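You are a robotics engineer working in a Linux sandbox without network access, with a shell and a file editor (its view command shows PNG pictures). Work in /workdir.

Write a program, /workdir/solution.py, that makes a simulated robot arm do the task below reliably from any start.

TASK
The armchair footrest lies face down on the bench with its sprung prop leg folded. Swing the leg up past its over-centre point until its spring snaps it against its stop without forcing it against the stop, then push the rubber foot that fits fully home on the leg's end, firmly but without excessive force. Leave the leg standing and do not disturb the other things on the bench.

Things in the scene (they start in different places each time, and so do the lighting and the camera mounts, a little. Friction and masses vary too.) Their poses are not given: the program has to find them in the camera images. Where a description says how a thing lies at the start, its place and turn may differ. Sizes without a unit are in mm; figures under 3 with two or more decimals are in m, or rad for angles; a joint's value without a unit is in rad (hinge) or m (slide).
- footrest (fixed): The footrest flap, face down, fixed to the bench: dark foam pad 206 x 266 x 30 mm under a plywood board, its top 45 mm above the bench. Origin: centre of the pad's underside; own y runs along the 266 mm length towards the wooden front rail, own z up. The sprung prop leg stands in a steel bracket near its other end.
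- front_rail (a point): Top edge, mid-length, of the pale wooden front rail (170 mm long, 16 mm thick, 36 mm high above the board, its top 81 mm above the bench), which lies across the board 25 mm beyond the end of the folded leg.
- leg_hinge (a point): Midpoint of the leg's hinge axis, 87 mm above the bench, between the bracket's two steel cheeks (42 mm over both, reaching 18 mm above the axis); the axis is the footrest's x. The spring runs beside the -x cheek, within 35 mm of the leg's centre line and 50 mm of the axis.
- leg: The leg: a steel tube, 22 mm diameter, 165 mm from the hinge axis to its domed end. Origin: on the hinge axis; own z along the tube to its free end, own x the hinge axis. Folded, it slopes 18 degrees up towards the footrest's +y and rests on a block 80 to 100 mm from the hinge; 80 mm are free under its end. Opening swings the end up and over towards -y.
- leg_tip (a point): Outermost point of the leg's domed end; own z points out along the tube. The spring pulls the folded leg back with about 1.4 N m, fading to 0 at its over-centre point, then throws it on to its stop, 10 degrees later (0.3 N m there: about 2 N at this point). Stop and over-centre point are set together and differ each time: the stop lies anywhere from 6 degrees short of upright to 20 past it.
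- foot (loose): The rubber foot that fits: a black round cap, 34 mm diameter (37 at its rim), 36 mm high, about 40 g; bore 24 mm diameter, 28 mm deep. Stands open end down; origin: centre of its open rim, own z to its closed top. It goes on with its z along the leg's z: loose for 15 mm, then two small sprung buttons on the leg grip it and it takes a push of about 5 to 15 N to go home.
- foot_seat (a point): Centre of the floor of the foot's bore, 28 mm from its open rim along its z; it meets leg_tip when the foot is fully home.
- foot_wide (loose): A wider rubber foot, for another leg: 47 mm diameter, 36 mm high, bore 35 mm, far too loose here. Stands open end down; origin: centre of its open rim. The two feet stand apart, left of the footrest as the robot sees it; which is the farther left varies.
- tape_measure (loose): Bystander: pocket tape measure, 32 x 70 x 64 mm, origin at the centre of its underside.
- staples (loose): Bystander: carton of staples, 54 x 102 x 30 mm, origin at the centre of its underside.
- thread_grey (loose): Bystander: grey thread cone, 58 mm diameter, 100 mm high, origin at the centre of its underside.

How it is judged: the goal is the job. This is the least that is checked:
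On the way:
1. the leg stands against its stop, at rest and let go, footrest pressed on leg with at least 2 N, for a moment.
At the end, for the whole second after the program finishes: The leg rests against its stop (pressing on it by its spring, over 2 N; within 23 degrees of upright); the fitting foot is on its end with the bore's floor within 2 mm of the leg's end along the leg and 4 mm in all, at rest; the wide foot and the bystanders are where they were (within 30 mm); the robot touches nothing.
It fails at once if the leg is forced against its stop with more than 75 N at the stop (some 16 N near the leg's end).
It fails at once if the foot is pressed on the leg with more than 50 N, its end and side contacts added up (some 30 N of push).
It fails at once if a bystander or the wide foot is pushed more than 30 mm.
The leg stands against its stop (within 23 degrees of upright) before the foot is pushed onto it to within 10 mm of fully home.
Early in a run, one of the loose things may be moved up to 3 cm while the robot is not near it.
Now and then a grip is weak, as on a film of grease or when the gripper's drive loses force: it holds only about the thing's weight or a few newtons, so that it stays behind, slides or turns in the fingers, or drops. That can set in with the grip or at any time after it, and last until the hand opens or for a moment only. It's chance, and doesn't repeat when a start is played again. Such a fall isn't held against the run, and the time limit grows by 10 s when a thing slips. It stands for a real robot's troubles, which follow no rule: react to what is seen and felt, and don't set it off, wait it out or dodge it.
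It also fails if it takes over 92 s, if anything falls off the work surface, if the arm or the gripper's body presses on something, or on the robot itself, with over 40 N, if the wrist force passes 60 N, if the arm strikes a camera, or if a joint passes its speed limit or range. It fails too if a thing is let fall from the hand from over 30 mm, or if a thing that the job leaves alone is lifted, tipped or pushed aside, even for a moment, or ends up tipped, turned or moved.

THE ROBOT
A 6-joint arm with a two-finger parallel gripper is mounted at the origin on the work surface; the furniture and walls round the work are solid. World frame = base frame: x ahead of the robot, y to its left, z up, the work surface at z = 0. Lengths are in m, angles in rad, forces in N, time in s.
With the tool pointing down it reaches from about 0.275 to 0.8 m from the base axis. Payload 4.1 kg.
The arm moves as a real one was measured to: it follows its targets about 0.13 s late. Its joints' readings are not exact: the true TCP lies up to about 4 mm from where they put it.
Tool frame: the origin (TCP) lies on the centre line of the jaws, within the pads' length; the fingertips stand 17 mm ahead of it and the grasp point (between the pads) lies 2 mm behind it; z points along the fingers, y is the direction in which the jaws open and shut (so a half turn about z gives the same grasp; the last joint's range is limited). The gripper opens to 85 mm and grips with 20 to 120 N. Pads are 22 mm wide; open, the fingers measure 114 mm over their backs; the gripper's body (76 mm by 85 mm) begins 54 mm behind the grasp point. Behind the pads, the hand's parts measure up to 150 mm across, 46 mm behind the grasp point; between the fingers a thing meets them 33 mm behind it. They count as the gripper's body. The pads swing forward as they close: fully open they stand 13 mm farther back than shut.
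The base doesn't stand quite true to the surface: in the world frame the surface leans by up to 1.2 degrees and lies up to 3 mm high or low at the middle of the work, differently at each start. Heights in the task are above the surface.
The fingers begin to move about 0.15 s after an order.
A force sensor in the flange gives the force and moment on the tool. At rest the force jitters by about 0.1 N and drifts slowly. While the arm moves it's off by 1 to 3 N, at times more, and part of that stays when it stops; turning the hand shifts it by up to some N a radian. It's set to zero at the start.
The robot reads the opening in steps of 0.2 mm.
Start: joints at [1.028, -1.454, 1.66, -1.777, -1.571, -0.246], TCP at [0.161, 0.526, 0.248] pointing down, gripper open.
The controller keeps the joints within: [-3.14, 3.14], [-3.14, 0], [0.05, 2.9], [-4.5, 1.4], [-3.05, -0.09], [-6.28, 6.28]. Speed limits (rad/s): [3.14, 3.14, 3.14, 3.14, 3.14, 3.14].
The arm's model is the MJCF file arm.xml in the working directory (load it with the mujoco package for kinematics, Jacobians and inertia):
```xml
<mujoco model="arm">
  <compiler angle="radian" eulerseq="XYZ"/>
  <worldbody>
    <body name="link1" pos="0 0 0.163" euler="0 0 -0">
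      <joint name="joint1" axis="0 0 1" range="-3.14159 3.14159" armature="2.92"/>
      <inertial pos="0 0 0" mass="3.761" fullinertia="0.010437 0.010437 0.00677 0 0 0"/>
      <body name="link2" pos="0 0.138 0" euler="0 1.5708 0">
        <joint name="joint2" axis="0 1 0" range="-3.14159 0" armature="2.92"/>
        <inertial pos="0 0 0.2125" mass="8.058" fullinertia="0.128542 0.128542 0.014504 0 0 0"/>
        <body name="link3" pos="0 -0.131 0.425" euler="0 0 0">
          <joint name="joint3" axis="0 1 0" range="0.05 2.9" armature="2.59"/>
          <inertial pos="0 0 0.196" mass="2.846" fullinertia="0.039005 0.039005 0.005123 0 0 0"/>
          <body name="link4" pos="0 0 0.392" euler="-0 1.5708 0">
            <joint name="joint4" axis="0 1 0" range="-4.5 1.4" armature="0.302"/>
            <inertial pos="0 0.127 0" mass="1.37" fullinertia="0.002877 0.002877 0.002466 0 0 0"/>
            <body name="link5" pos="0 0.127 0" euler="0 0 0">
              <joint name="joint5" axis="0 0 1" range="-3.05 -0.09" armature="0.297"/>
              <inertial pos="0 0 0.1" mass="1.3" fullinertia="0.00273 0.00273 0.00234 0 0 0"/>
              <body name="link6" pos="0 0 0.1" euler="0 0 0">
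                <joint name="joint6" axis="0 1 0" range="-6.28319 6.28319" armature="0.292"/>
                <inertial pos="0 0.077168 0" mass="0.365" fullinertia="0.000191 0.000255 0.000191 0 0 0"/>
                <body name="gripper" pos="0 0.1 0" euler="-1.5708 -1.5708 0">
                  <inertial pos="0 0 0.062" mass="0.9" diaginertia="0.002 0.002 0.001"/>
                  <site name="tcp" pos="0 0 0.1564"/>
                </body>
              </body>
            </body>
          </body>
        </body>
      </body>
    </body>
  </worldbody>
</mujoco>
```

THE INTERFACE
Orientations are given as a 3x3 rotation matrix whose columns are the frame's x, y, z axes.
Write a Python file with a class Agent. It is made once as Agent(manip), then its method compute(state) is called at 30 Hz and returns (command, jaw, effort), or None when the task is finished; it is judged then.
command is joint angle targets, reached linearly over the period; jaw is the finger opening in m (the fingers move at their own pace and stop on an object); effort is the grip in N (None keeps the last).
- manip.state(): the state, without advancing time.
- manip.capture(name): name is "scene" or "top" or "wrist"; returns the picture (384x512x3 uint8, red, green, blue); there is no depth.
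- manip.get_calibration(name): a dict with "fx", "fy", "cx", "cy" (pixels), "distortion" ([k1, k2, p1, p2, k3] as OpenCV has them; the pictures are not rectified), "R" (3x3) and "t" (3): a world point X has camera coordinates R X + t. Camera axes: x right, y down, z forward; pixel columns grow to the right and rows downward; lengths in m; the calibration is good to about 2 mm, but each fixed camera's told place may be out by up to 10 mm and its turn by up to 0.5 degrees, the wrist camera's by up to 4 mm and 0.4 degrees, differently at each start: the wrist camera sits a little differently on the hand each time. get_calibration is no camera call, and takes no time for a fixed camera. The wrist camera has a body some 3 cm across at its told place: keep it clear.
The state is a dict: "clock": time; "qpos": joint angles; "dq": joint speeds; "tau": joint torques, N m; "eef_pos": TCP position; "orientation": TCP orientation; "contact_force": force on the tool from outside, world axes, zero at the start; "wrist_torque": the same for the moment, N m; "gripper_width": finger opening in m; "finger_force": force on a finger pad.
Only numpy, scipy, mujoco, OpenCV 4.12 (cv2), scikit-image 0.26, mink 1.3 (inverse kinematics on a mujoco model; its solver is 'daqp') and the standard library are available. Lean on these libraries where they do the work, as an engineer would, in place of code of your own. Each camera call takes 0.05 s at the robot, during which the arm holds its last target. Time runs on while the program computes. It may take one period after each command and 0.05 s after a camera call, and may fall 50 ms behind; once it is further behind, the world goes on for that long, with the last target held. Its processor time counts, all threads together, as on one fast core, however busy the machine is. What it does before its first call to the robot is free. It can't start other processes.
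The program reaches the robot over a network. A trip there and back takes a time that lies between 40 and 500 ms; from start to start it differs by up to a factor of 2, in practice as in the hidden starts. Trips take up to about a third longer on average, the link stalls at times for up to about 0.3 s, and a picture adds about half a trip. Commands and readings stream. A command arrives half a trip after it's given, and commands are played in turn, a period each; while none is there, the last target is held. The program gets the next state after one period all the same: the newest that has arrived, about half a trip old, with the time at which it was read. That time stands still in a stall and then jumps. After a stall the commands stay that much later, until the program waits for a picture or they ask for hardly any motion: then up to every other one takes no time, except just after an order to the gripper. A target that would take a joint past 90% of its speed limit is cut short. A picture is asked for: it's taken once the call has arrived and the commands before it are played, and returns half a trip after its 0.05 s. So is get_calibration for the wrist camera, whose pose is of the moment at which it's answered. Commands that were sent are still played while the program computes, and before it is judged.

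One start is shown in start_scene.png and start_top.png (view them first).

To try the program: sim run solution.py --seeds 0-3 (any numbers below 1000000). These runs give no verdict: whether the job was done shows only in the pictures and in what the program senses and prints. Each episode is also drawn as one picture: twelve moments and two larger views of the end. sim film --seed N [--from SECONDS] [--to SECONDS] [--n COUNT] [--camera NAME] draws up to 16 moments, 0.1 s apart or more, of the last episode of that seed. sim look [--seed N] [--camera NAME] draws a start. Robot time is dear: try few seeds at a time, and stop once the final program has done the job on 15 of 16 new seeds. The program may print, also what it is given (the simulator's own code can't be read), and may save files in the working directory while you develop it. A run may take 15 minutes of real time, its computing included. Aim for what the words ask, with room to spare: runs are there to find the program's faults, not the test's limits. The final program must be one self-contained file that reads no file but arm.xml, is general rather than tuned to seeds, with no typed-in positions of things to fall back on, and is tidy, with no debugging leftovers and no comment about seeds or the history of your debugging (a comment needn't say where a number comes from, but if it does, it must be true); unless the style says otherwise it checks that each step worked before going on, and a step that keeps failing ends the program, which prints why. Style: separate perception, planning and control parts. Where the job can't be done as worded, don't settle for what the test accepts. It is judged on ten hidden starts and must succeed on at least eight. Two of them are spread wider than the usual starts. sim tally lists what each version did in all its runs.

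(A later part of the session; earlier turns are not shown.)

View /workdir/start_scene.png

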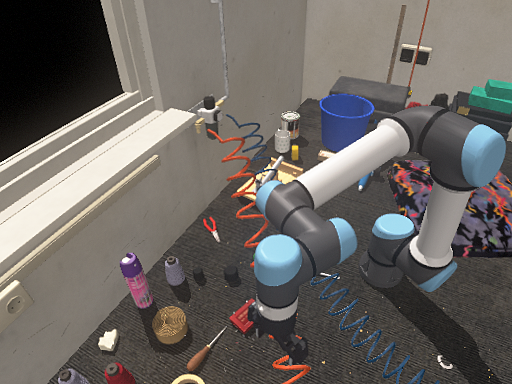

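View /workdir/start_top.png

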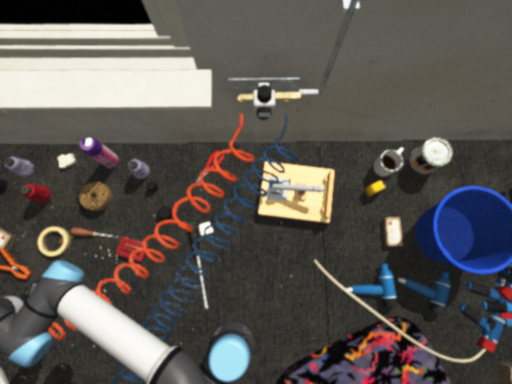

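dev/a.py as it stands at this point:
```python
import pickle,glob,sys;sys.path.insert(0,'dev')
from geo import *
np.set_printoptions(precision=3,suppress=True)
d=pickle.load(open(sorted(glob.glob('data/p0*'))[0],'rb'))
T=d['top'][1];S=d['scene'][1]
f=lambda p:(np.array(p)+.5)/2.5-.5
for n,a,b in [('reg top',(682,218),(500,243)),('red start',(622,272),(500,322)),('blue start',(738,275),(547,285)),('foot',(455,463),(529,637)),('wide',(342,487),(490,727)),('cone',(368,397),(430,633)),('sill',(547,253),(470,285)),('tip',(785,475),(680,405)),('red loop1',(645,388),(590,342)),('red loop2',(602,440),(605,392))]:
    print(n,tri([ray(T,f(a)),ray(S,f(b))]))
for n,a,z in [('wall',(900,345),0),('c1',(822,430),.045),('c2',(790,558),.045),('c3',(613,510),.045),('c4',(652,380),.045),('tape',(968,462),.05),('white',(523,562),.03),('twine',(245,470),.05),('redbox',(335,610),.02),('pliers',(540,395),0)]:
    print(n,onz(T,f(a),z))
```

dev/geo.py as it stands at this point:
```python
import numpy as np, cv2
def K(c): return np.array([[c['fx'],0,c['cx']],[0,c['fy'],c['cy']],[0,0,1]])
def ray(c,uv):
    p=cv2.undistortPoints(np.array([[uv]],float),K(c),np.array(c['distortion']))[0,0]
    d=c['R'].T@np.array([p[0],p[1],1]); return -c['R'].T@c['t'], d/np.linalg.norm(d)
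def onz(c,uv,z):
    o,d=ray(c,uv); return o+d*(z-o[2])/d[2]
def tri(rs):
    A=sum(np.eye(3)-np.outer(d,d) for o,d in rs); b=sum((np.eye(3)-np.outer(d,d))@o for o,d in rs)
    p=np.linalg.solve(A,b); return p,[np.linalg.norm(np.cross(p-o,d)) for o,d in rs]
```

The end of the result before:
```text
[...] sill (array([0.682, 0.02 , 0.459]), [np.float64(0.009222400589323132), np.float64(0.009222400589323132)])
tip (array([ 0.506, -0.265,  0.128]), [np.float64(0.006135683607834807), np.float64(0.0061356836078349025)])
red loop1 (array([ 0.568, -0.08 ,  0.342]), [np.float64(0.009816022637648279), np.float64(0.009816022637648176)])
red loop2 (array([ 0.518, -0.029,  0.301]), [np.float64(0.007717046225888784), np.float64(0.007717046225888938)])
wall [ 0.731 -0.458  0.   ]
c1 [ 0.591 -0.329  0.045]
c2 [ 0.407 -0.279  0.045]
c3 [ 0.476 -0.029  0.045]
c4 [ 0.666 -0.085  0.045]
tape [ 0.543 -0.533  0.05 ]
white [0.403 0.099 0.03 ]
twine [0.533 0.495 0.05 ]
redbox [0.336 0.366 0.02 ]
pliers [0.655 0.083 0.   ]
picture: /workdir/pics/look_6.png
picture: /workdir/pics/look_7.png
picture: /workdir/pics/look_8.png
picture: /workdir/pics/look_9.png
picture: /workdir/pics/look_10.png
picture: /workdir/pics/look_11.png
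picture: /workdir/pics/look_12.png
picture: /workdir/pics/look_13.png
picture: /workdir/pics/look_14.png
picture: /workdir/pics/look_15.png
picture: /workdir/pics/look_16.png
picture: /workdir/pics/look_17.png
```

```bash
cd /workdir; python3 -c "
import cv2,numpy as np
ims=[cv2.resize(cv2.imread(f'pics/look_{i}.png')[120:290,90:430],None,fx=1.5,fy=1.5,interpolation=cv2.INTER_CUBIC) for i in range(6,18)]
cv2.imwrite('pics/m.png',np.vstack([np.hstack(ims[i:i+3]) for i in range(0,12,3)]))"
```

View /workdir/pics/m.png

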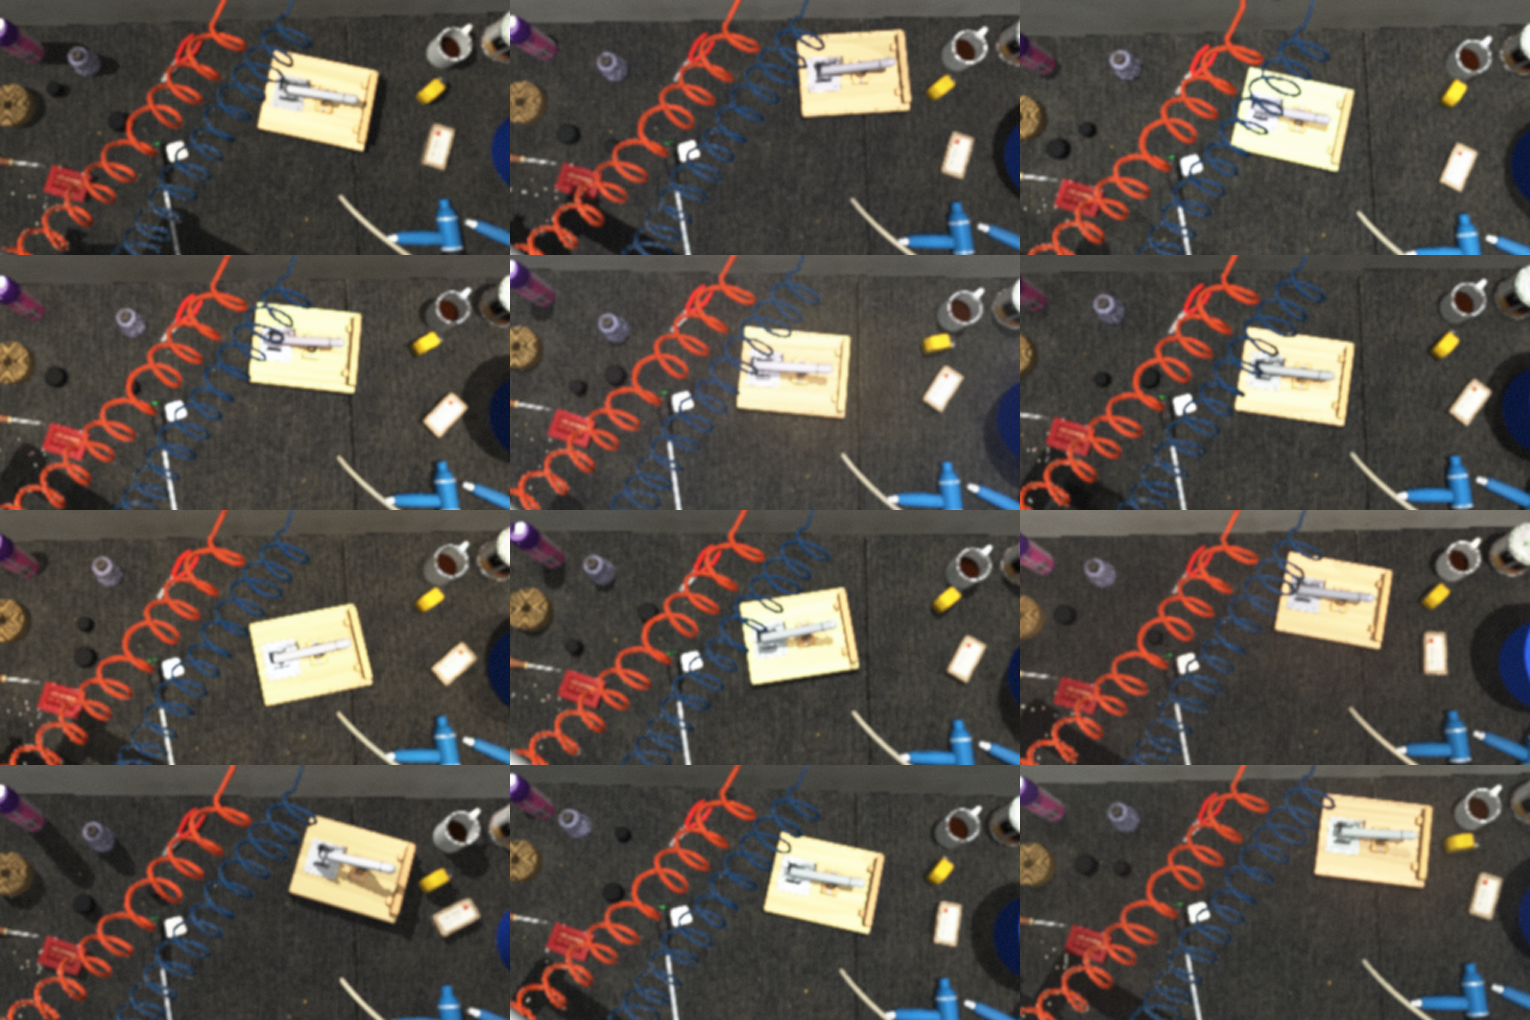

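```bash
cd /workdir; cat > dev/probe1.py <<'E'
import numpy as np, cv2, pickle, time, mujoco, mink
from scipy.spatial.transform import Rotation as Rot
DT=1/30
def K(c): return np.array([[c['fx'],0,c['cx']],[0,c['fy'],c['cy']],[0,0,1]])
def onz(c,uv,z):
    p=cv2.undistortPoints(np.array(uv,float).reshape(-1,1,2),K(c),np.array(c['distortion']))[:,0]
    d=np.c_[p,np.ones(len(p))]@c['R']; o=-c['R'].T@c['t']
    return o+d*((z-o[2])/d[:,2])[:,None]
def tool(yaw,tilt=0):
    return (Rot.from_euler('z',yaw)*Rot.from_euler('y',-tilt)).as_matrix()@np.diag([-1,1,-1.])
class Agent:
    def __init__(s, m):
        s.model=mujoco.MjModel.from_xml_path('arm.xml'); s.cfg=mink.Configuration(s.model)
        s.task=mink.FrameTask('tcp','site',1.0,0.3)
        s.m=m; s.g=s.run(); s.jaw=0.085; s.log=[]; s.tr=[]
    def fk(s,q):
        s.cfg.update(q); T=s.cfg.get_transform_frame_to_world('tcp','site'); return T.translation().copy(),T.rotation().as_matrix()
    def ik(s,p,R,q):
        s.cfg.update(q); s.task.set_target(mink.SE3.from_rotation_and_translation(mink.SO3.from_matrix(R),p))
        for i in range(3):
            s.cfg.integrate_inplace(mink.solve_ik(s.cfg,[s.task],1.0,'daqp',damping=1e-6),1.0)
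        return s.cfg.q.copy()
    def move(s,p,R,T):
        p0,R0=s.fk(s.q); rv=Rot.from_matrix(R@R0.T).as_rotvec(); n=int(T/DT)
        for i in range(1,n+1):
            u=i/n; u=u**3*(10-15*u+6*u*u)
            s.q=s.ik(p0+(np.array(p)-p0)*u,Rot.from_rotvec(rv*u).as_matrix()@R0,s.q); yield
    def wait(s,T):
        for i in range(int(T/DT)): yield
    def snap(s,n,c='wrist'):
        im=s.m.capture(c); st=s.m.state(); cal=s.m.get_calibration(c)
        if c=='wrist':
            Rt=st['orientation'];print(n,round(st['clock'],2),(Rt.T@(-cal['R'].T@cal['t']-st['eef_pos'])*1e3).round(2),st['contact_force'].round(1),s.q.round(2))
        s.log.append((n,c,im,cal,st)); return im,cal
    def run(s):
        s.q=s.st['qpos'].copy()
        im,cal=s.snap('top','top'); s.snap('scene','scene'); s.snap('w0')
        f=im.astype(int); m=((f[...,0]>170)&(f[...,1]>140)&(f[...,0]-f[...,2]>25)).astype(np.uint8)
        m=cv2.morphologyEx(m,cv2.MORPH_CLOSE,np.ones((7,7)));m=cv2.morphologyEx(m,cv2.MORPH_OPEN,np.ones((7,7)))
        n,l,stt,_=cv2.connectedComponentsWithStats(m); k=1+np.argmax(stt[1:,4])
        P=onz(cal,np.argwhere(l==k)[:,::-1],0.045)[:,:2]
        c,wh,a=cv2.minAreaRect(P.astype(np.float32)); a=np.radians((a+45)%90-45); print(c,wh,a)
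        c=np.r_[c,0]; Rz=Rot.from_euler('z',a).as_matrix()
        for n,p,R,T in [('f1',[0.50,0.33,0.2],tool(0),2.5),('f2',[0.50,0.22,0.2],tool(0),1),('f3',[0.50,0.27,0.12],tool(0),1),('mid',[0.50,0.1,0.25],tool(0),1),
            ('b1',c+Rz@[0,0,0.25],tool(a),1.5),('b2',c+Rz@[0,-0.07,0.19],tool(a),1),('b3',c+Rz@[-0.05,-0.06,0.18],tool(a,0.78),1.5),('b4',c+Rz@[-0.02,0.06,0.22],tool(a,0.78),1.5)]:
            if n=='b3': s.jaw=0
            yield from s.move(p,R,T); yield from s.wait(0.4); s.snap(n)
        s.snap('top2','top'); s.snap('scene2','scene')
        pickle.dump((s.log,s.tr),open('data/p1_%d.pkl'%int(time.time()*10),'wb'))
    def compute(s, st):
        s.st=st
        try: next(s.g)
        except StopIteration: return None
        s.tr.append((st,s.q))
        return s.q,s.jaw,None
E
sim run dev/probe1.py --seeds 0-2
cat > dev/mont.py <<'E'
import pickle,sys,cv2,numpy as np
log=pickle.load(open(sys.argv[1],'rb'))[0]
ims=[]
for n,c,im,cal,st in log:
    if c!='wrist' and len(sys.argv)<3: continue
    im=im[:,:,::-1].copy(); cv2.putText(im,n,(5,20),0,0.7,(0,255,0),2); ims.append(im)
while len(ims)%3: ims.append(ims[0]*0)
cv2.imwrite('pics/m.png',np.vstack([np.hstack(ims[i:i+3]) for i in range(0,len(ims),3)]))
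E
python3 dev/mont.py $(ls data/p1*|head -1)
```

View /workdir/pics/m.png

```text
seed 0: ran (17.92 s)
  peaks (forces smoothed over 0.04 s; joint_speed as a share of its limit): {'wrist_N': 1.95, 'joint_speed': 0.6}
  printed:
    w0 0.39 [  73.6    8.4 -125.7] [ 0. -0. -0.] [ 1.03 -1.45  1.66 -1.78 -1.57 -0.25]
    (0.5363911986351013, -0.17993125319480896) (0.2582344710826874, 0.19878391921520233) -0.2982203793929096
    f1 3.49 [  73.61    8.41 -125.7 ] [-11.6 -10.7  -0.5] [ 0.36 -1.31  1.61 -1.87 -1.57 -2.78]
    f2 5.09 [  73.6    8.4 -125.7] [-12.3 -10.4  -0.6] [ 0.17 -1.43  1.76 -1.9  -1.57 -2.97]
    f3 6.68 [  73.6     8.41 -125.7 ] [-11.7 -10.7  -0.1] [ 0.26 -1.3   1.83 -2.1  -1.57 -2.88]
    mid 8.29 [  73.6    8.4 -125.7] [-11.8 -10.3  -0.4] [-0.07 -1.55  1.76 -1.78 -1.57 -3.21]
    b1 10.4 [  73.6     8.41 -125.7 ] [-11.9  -7.2  -0.2] [-0.56 -1.42  1.61 -1.77 -1.57 -3.41]
    b2 12.01 [  73.6    8.4 -125.7] [-11.4  -7.7  -0.4] [-0.68 -1.36  1.71 -1.92 -1.57 -3.53]
    b3 14.11 [  73.6     8.41 -125.7 ] [-8.2 -8.9 -7.1] [-0.92 -1.64  2.46 -3.07 -1.15 -3.61]
    b4 16.21 [  73.6    8.4 -125.7] [-9.  -8.3 -7.4] [-0.55 -1.64  2.34 -3.04 -1.4  -3.32]
seed 1: ran (18.68 s)
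  peaks (forces smoothed over 0.04 s; joint_speed as a share of its limit): {'wrist_N': 1.41, 'joint_speed': 0.6}
  printed:
    w0 0.5 [  73.6    8.4 -125.7] [ 0.1 -0.   0.2] [ 1.03 -1.45  1.66 -1.78 -1.57 -0.25]
    (0.5414843559265137, -0.25092726945877075) (0.19759806990623474, 0.26198217272758484) 0.26453333903995435
    f1 3.67 [  73.6     8.41 -125.7 ] [-0.2 11.6  0.1] [ 0.36 -1.31  1.61 -1.87 -1.57 -2.78]
    f2 5.34 [  73.61    8.41 -125.71] [ 0.3 11.2  0.4] [ 0.17 -1.43  1.76 -1.9  -1.57 -2.97]
    f3 7.01 [  73.6     8.41 -125.71] [ 0.7 11.3  0.5] [ 0.26 -1.3   1.83 -2.1  -1.57 -2.88]
    mid 8.68 [  73.6     8.41 -125.71] [-0.3 11.1  0.1] [-0.07 -1.55  1.76 -1.78 -1.57 -3.21]
    b1 10.86 [  73.6     8.4  -125.71] [-0.8 12.7  0.2] [-0.66 -1.34  1.52 -1.75 -1.57 -4.07]
    b2 12.53 [  73.59    8.41 -125.7 ] [-1.5 12.   0.4] [-0.73 -1.2   1.49 -1.86 -1.57 -4.13]
    b3 14.72 [  73.6     8.41 -125.7 ] [-6.3 10.8  1.1] [-1.11 -1.4   2.06 -2.42 -0.81 -4.43]
    b4 16.89 [  73.6     8.4  -125.71] [-6.2 10.6  1.5] [-0.97 -1.64  2.23 -2.47 -0.85 -4.25]
seed 2: ran (18.46 s, 0.06 s of it while the program computed)
  peaks (forces smoothed over 0.04 s; joint_speed as a share of its limit): {'wrist_N': 1.41, 'joint_speed': 0.6}
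  printed:
    w0 0.46 [  73.6     8.41 -125.68] [ 0.   0.  -0.1] [ 1.03 -1.45  1.66 -1.78 -1.57 -0.25]
    (0.5200921893119812, -0.24532705545425415) (0.258471816778183, 0.20021210610866547) -0.24854017452191743
    f1 3.62 [  73.6     8.41 -125.7 ] [-1.2  2.9  0.6] [ 0.36 -1.31  1.61 -1.87 -1.57 -2.78]
    f2 5.27 [  73.6     8.41 -125.71] [-1.2  3.2 -0.1] [ 0.17 -1.43  1.76 -1.9  -1.57 -2.97]
    f3 6.92 [  73.6     8.41 -125.7 ] [-2.   2.9  0.1] [ 0.26 -1.3   1.83 -2.1  -1.57 -2.88]
    mid 8.55 [  73.6     8.4  -125.71] [-1.7  3.2 -0.5] [-0.07 -1.55  1.76 -1.78 -1.57 -3.21]
    b1 10.7 [  73.6     8.4  -125.69] [-0.9  3.  -0.4] [-0.68 -1.39  1.59 -1.76 -1.57 -3.57]
    b2 12.35 [  73.61    8.4  -125.7 ] [-0.4  2.8  0.1] [-0.79 -1.32  1.65 -1.9  -1.57 -3.68]
    b3 14.5 [  73.6    8.4 -125.7] [-1.5  3.1 -0.3] [-1.08 -1.59  2.39 -2.96 -1.02 -3.81]
    b4 16.65 [  73.6     8.41 -125.7 ] [-1.5  2.8 -0.3] [-0.76 -1.65  2.35 -2.97 -1.22 -3.52]
seed 0 drawn, picture: /workdir/pics/film_5_0.png
seed 1 drawn, picture: /workdir/pics/film_5_1.png
seed 2 drawn, picture: /workdir/pics/film_5_2.png
3 run
```

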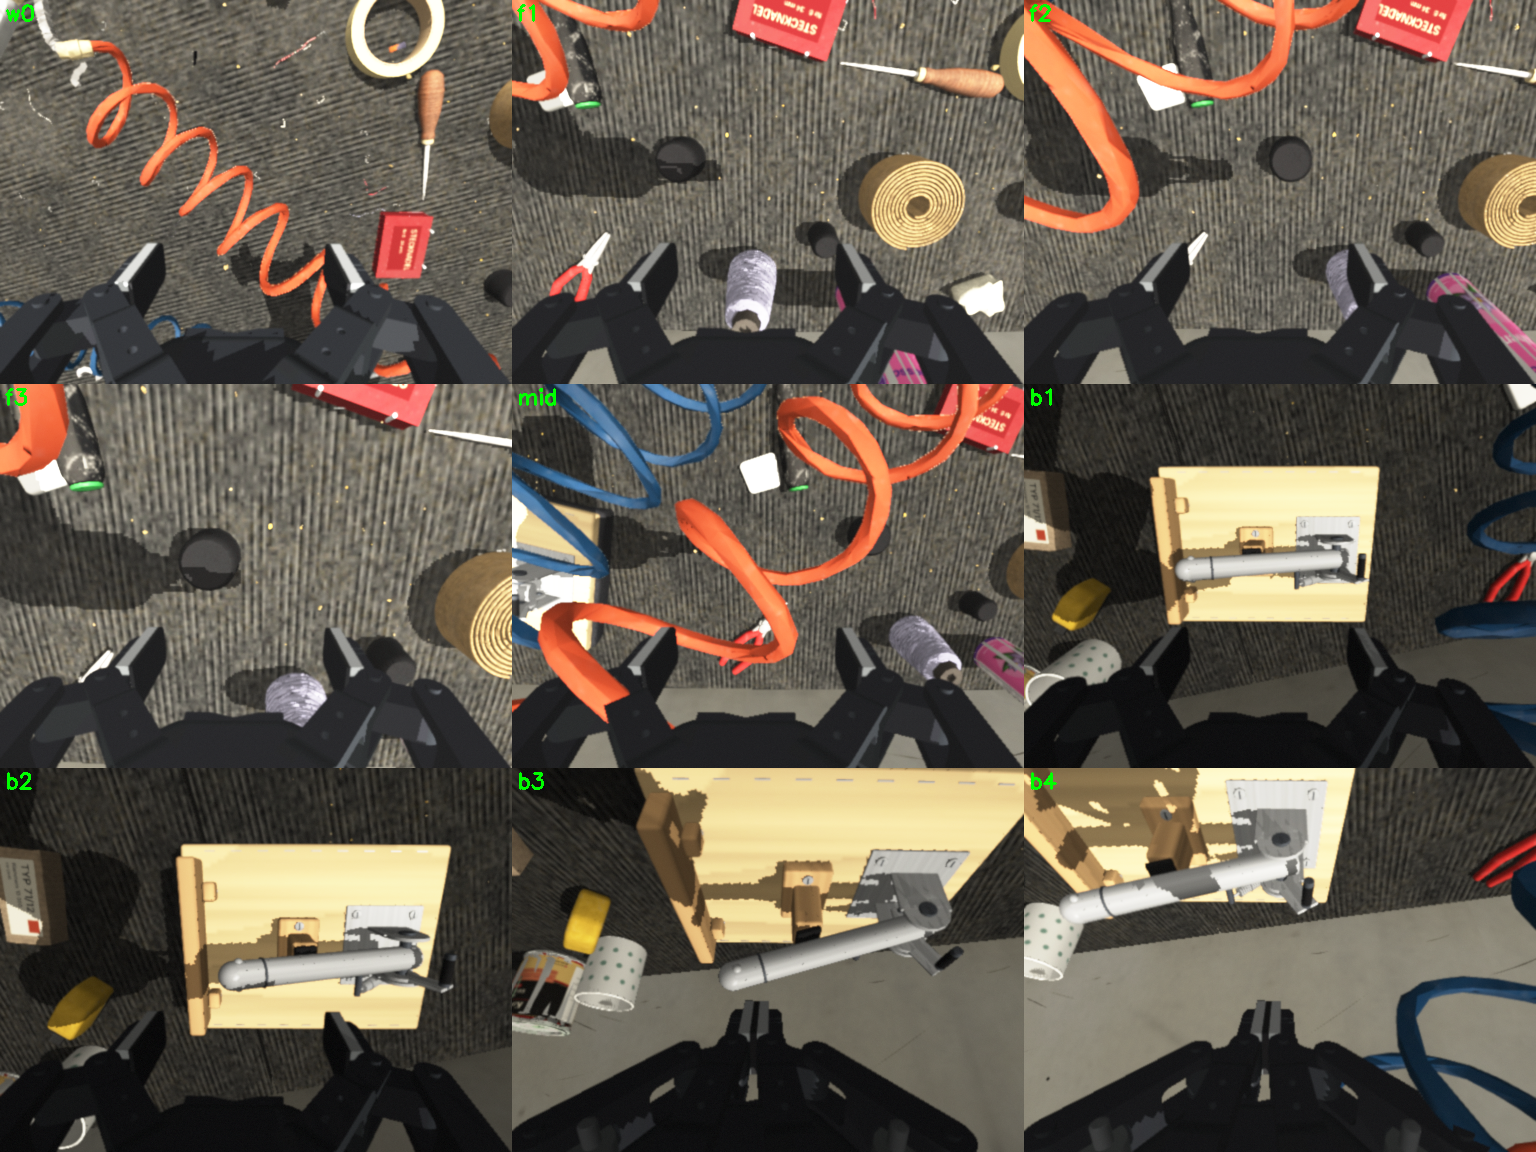

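```bash
cd /workdir; cat > dev/a.py <<'E'
import pickle,glob,cv2,numpy as np
rows=[]
for f in sorted(glob.glob('data/p1*')):
    L={n:im for n,c,im,cal,st in pickle.load(open(f,'rb'))[0]}
    rows.append(np.hstack([L[k] for k in ['f2','b2','b3']])[:,:,::-1])
    if len(rows)==1:
        cv2.imwrite('pics/z.png',np.vstack([cv2.resize(L[k][60:280,160:480,::-1],None,fx=3.5,fy=3.5,interpolation=cv2.INTER_CUBIC) for k in ['b2','b3']]))
cv2.imwrite('pics/m.png',np.vstack(rows))
E
python3 dev/a.py
```

View /workdir/pics/m.png

View /workdir/pics/z.png

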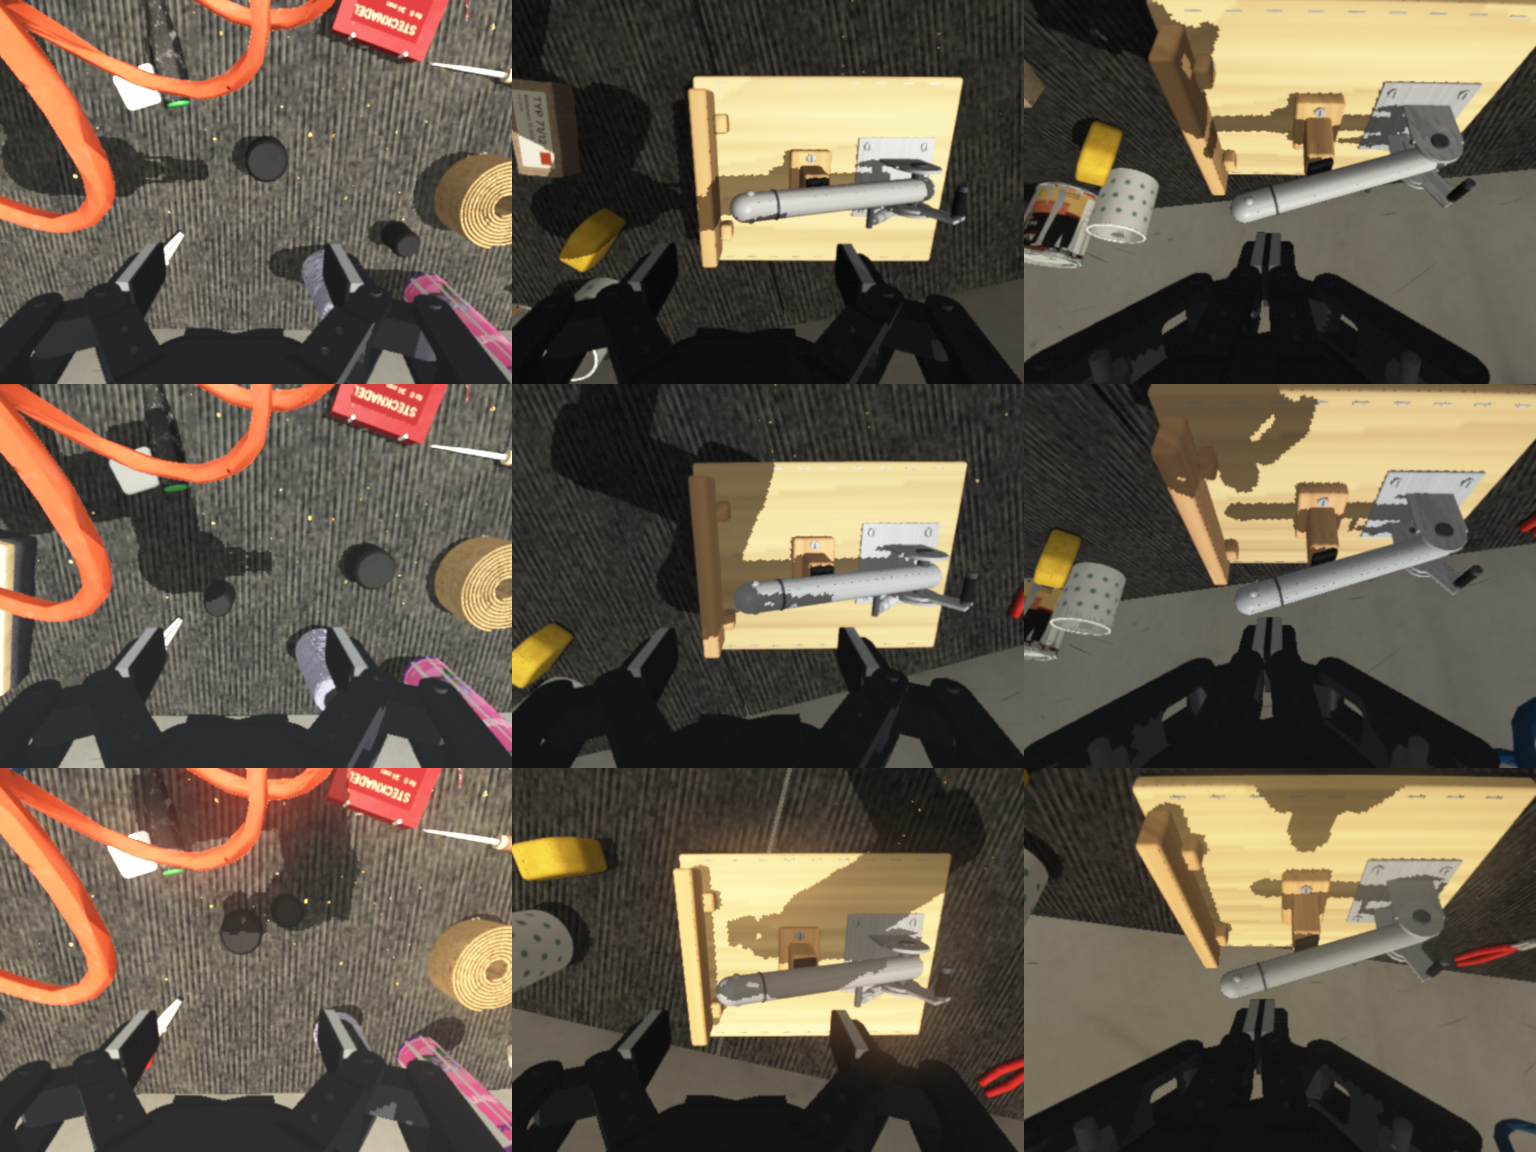

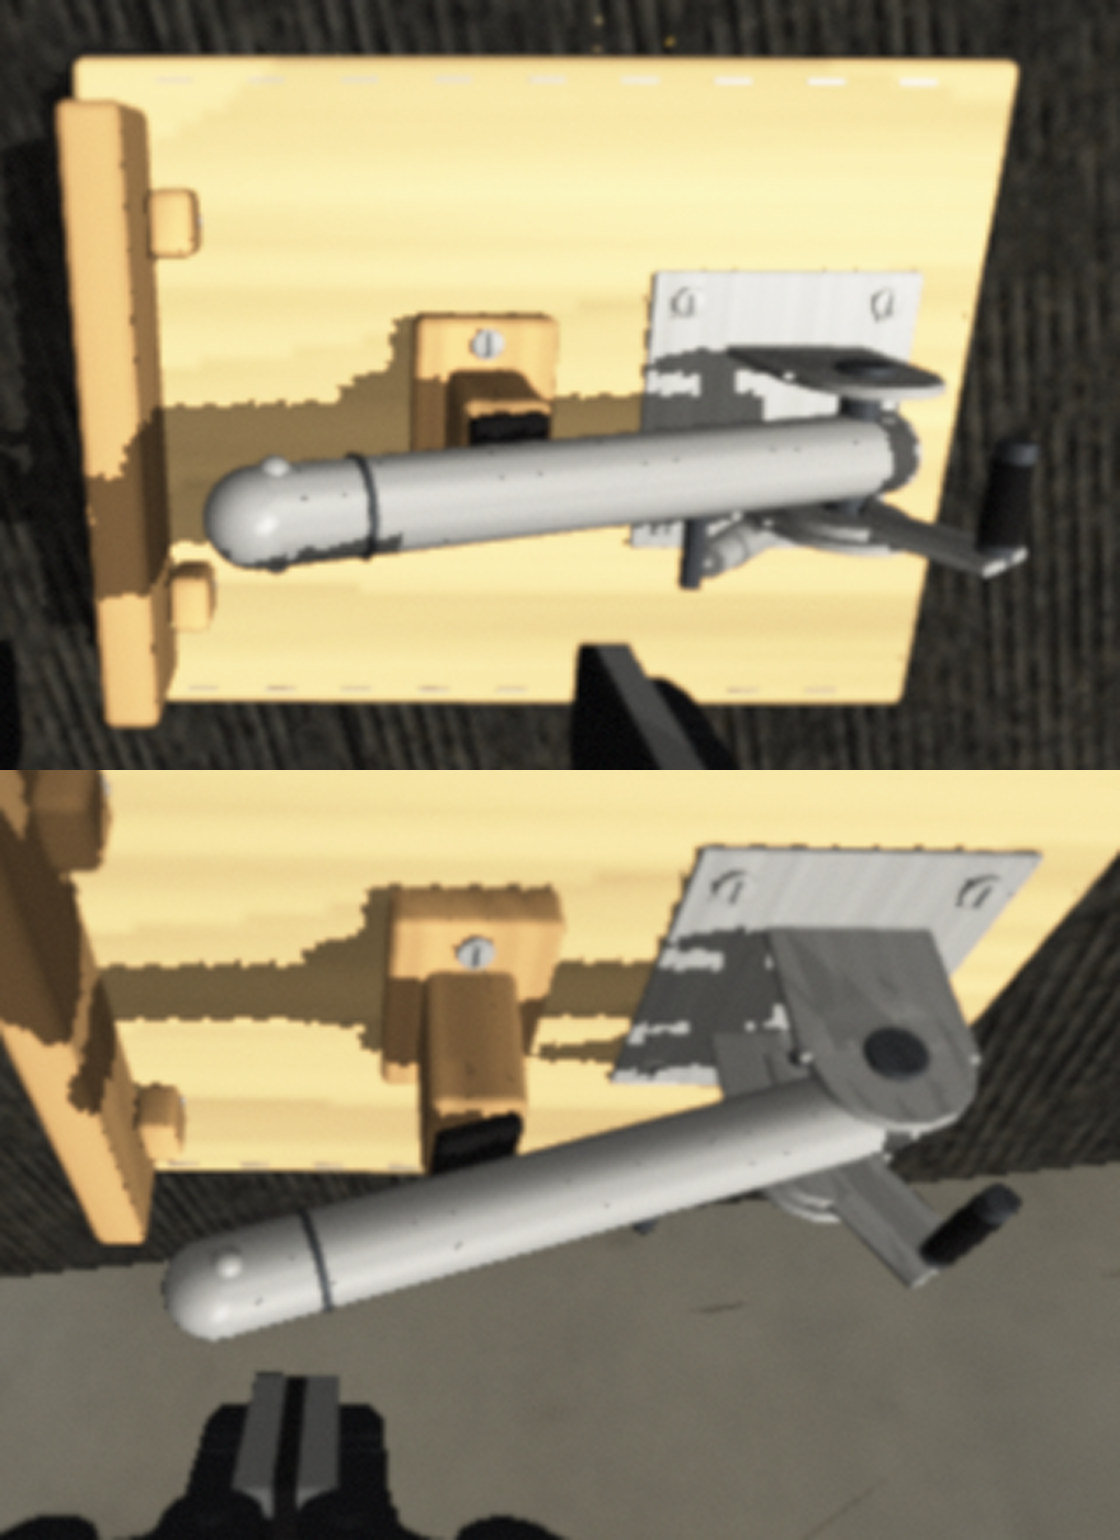

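```bash
cd /workdir; cat > dev/a.py <<'E'
import pickle,glob,sys;sys.path.insert(0,'dev')
from geo import *
np.set_printoptions(precision=4,suppress=True)
L={n:(im,cal,st) for n,c,im,cal,st in pickle.load(open(sorted(glob.glob('data/p1*'))[0],'rb'))[0]}
z=lambda x,y:((x+.5)/3.5-.5+160,(y+.5)/3.5-.5+60)
c2,c3=L['b2'][1],L['b3'][1]
cs=[onz(c2,z(*p),.045) for p in [(75,57),(1019,62),(900,703)]]
print(cs,np.linalg.norm(cs[0]-cs[1]),np.linalg.norm(cs[2]-cs[1]))
y=(cs[0]-cs[1]);y/=np.linalg.norm(y);x=np.cross(y,[0,0,1]);c=(cs[0]+cs[2])/2;c[2]=0
F=np.array([x,y,[0,0,1]])
for n,a,b in [('pin',(868,368),(896,1053-770)),('button',(275,466),(229,1266-770)),('dome',(258,515),(220,1283-770)),('stop',(1017,452),(1003,1200-770)),('plate',(654,272),(702,848-770)),('plate2',(922,272),(1042,853-770))]:
    p,e=tri([ray(c2,z(*a)),ray(c3,z(*b))]);print(n,F@(p-c),e)
cf=L['f2'][1];print(onz(cf,(404,244),.036),onz(cf,(267,161),.036),onz(cf,(256,329),0))
rows=[]
for f in sorted(glob.glob('data/p1*')):
    L={n:im for n,c,im,cal,st in pickle.load(open(f,'rb'))[0]}
    r=[]
    for k in ['f1','f2','f3']:
        g=np.log(L[k].astype(np.float32).mean(2)+4)
        b=cv2.GaussianBlur(g,(0,0),0.7)-cv2.GaussianBlur(g,(0,0),1.8)
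        e=cv2.GaussianBlur(np.abs(b),(0,0),1.5)
        r.append(np.clip(e*5000,0,255).astype(np.uint8))
    rows.append(np.hstack(r))
cv2.imwrite('pics/m.png',np.vstack(rows))
E
python3 dev/a.py
```

View /workdir/pics/m.png

```text
[array([ 0.3876, -0.348 ,  0.045 ]), array([ 0.4495, -0.1055,  0.045 ]), array([ 0.636 , -0.1527,  0.045 ])] 0.2502593310856004 0.1923441256583086
pin [ 0.0214 -0.075   0.0851] [np.float64(0.00038545762047650727), np.float64(0.00038545762047648217)]
button [0.01   0.0681 0.1311] [np.float64(0.0002992018369241513), np.float64(0.00029920183692421084)]
dome [-0.0011  0.0716  0.1297] [np.float64(0.0006342452101175281), np.float64(0.0006342452101176376)]
stop [ 0.0086 -0.0959  0.1143] [np.float64(0.0010615975620633232), np.float64(0.0010615975620633484)]
plate [ 0.0404 -0.0335  0.0436] [np.float64(0.000733349338563514), np.float64(0.0007333493385634869)]
plate2 [ 0.041  -0.1089  0.0447] [np.float64(0.0006162402314127741), np.float64(0.0006162402314127338)]
[0.5787 0.4017 0.036 ] [0.4797 0.2385 0.036 ] [0.7368 0.2261 0.    ]
```

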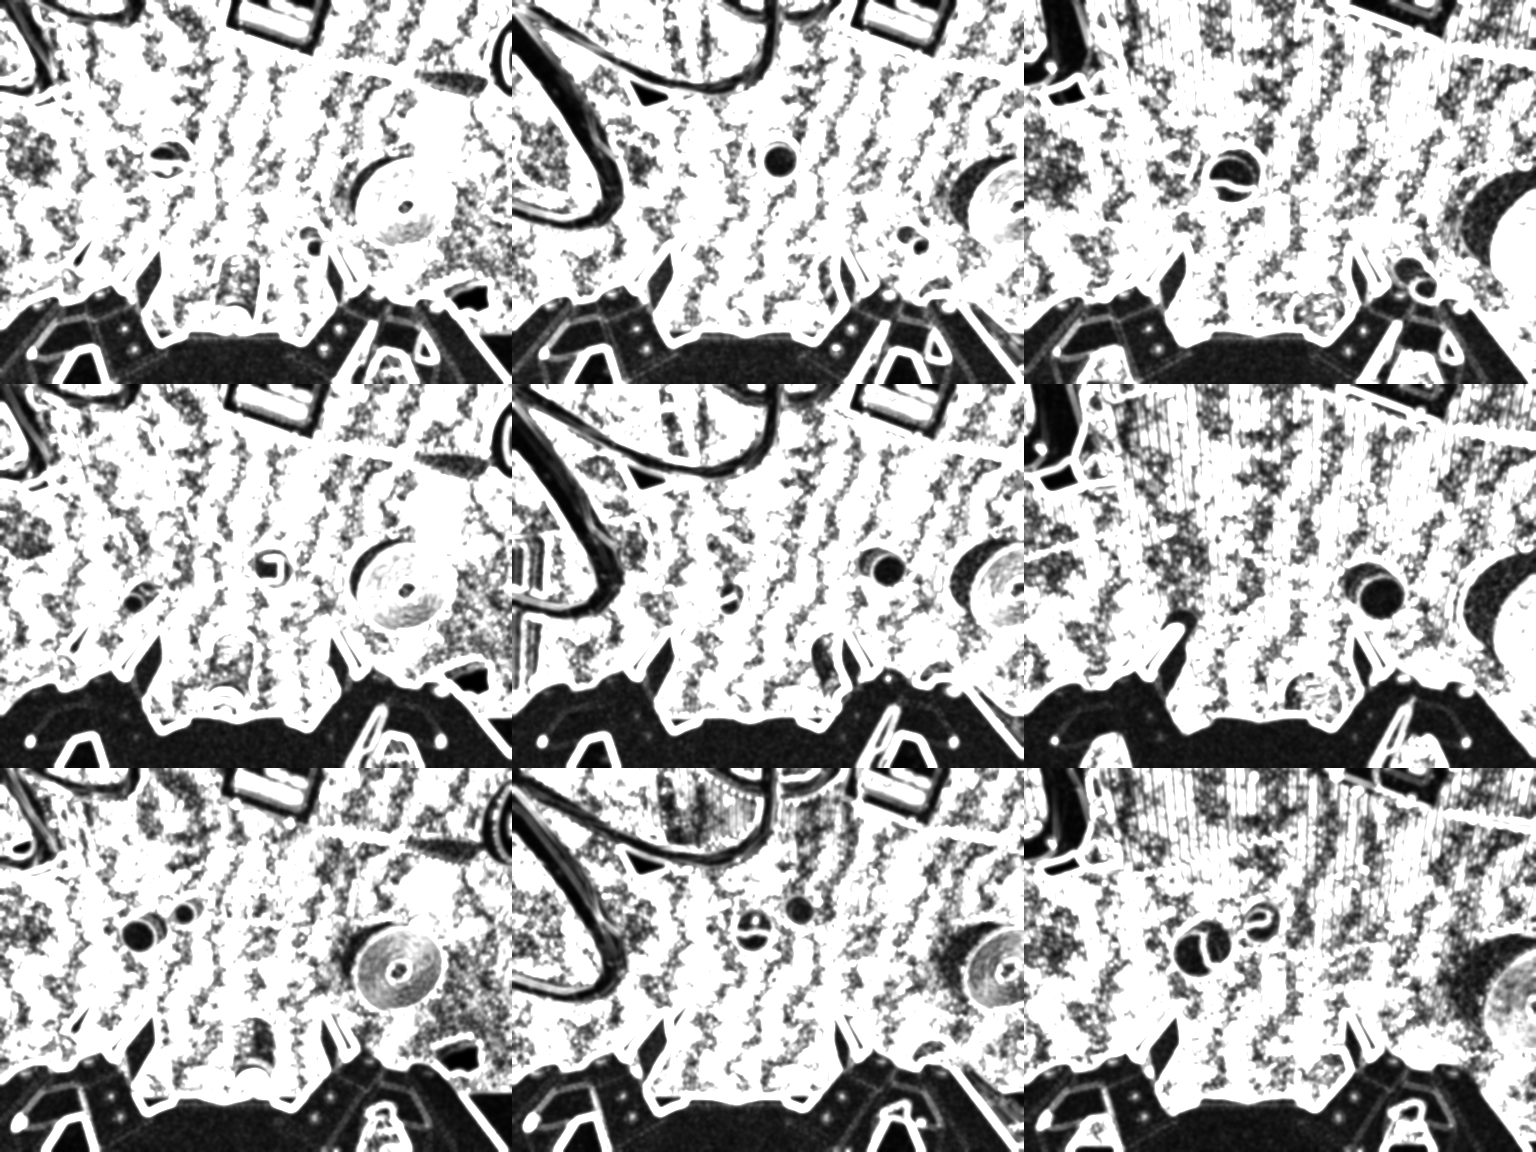

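```bash
cd /workdir; cat > dev/a.py <<'E'
import pickle,glob,cv2,numpy as np
rows=[]
for f in sorted(glob.glob('data/p1*')):
    L={n:im for n,c,im,cal,st in pickle.load(open(f,'rb'))[0]}
    for k in ['f2','f3']:
        im=L[k][90:310,120:460].astype(np.float32)
        g=np.log(im.mean(2)+4)
        s=cv2.GaussianBlur(im,(0,0),1.2)
        ch=np.log(s[...,0]+s[...,1]+8)-np.log(2*s[...,2]+8)
        ch=ch-np.median(ch)
        gb=cv2.GaussianBlur(g,(0,0),0.6)
        rg=cv2.morphologyEx(gb,cv2.MORPH_GRADIENT,np.ones((3,3)))
        rg=cv2.morphologyEx(rg,cv2.MORPH_CLOSE,np.ones((3,3)))
        r=[np.clip(im[...,::-1]*2,0,255),np.clip(160+ch*1000,0,255)[...,None].repeat(3,2),np.clip(rg*1500,0,255)[...,None].repeat(3,2)]
        rows.append(cv2.resize(np.hstack(r).astype(np.uint8),None,fx=1.4,fy=1.4))
cv2.imwrite('pics/m.png',np.vstack(rows))
E
python3 dev/a.py
```

View /workdir/pics/m.png

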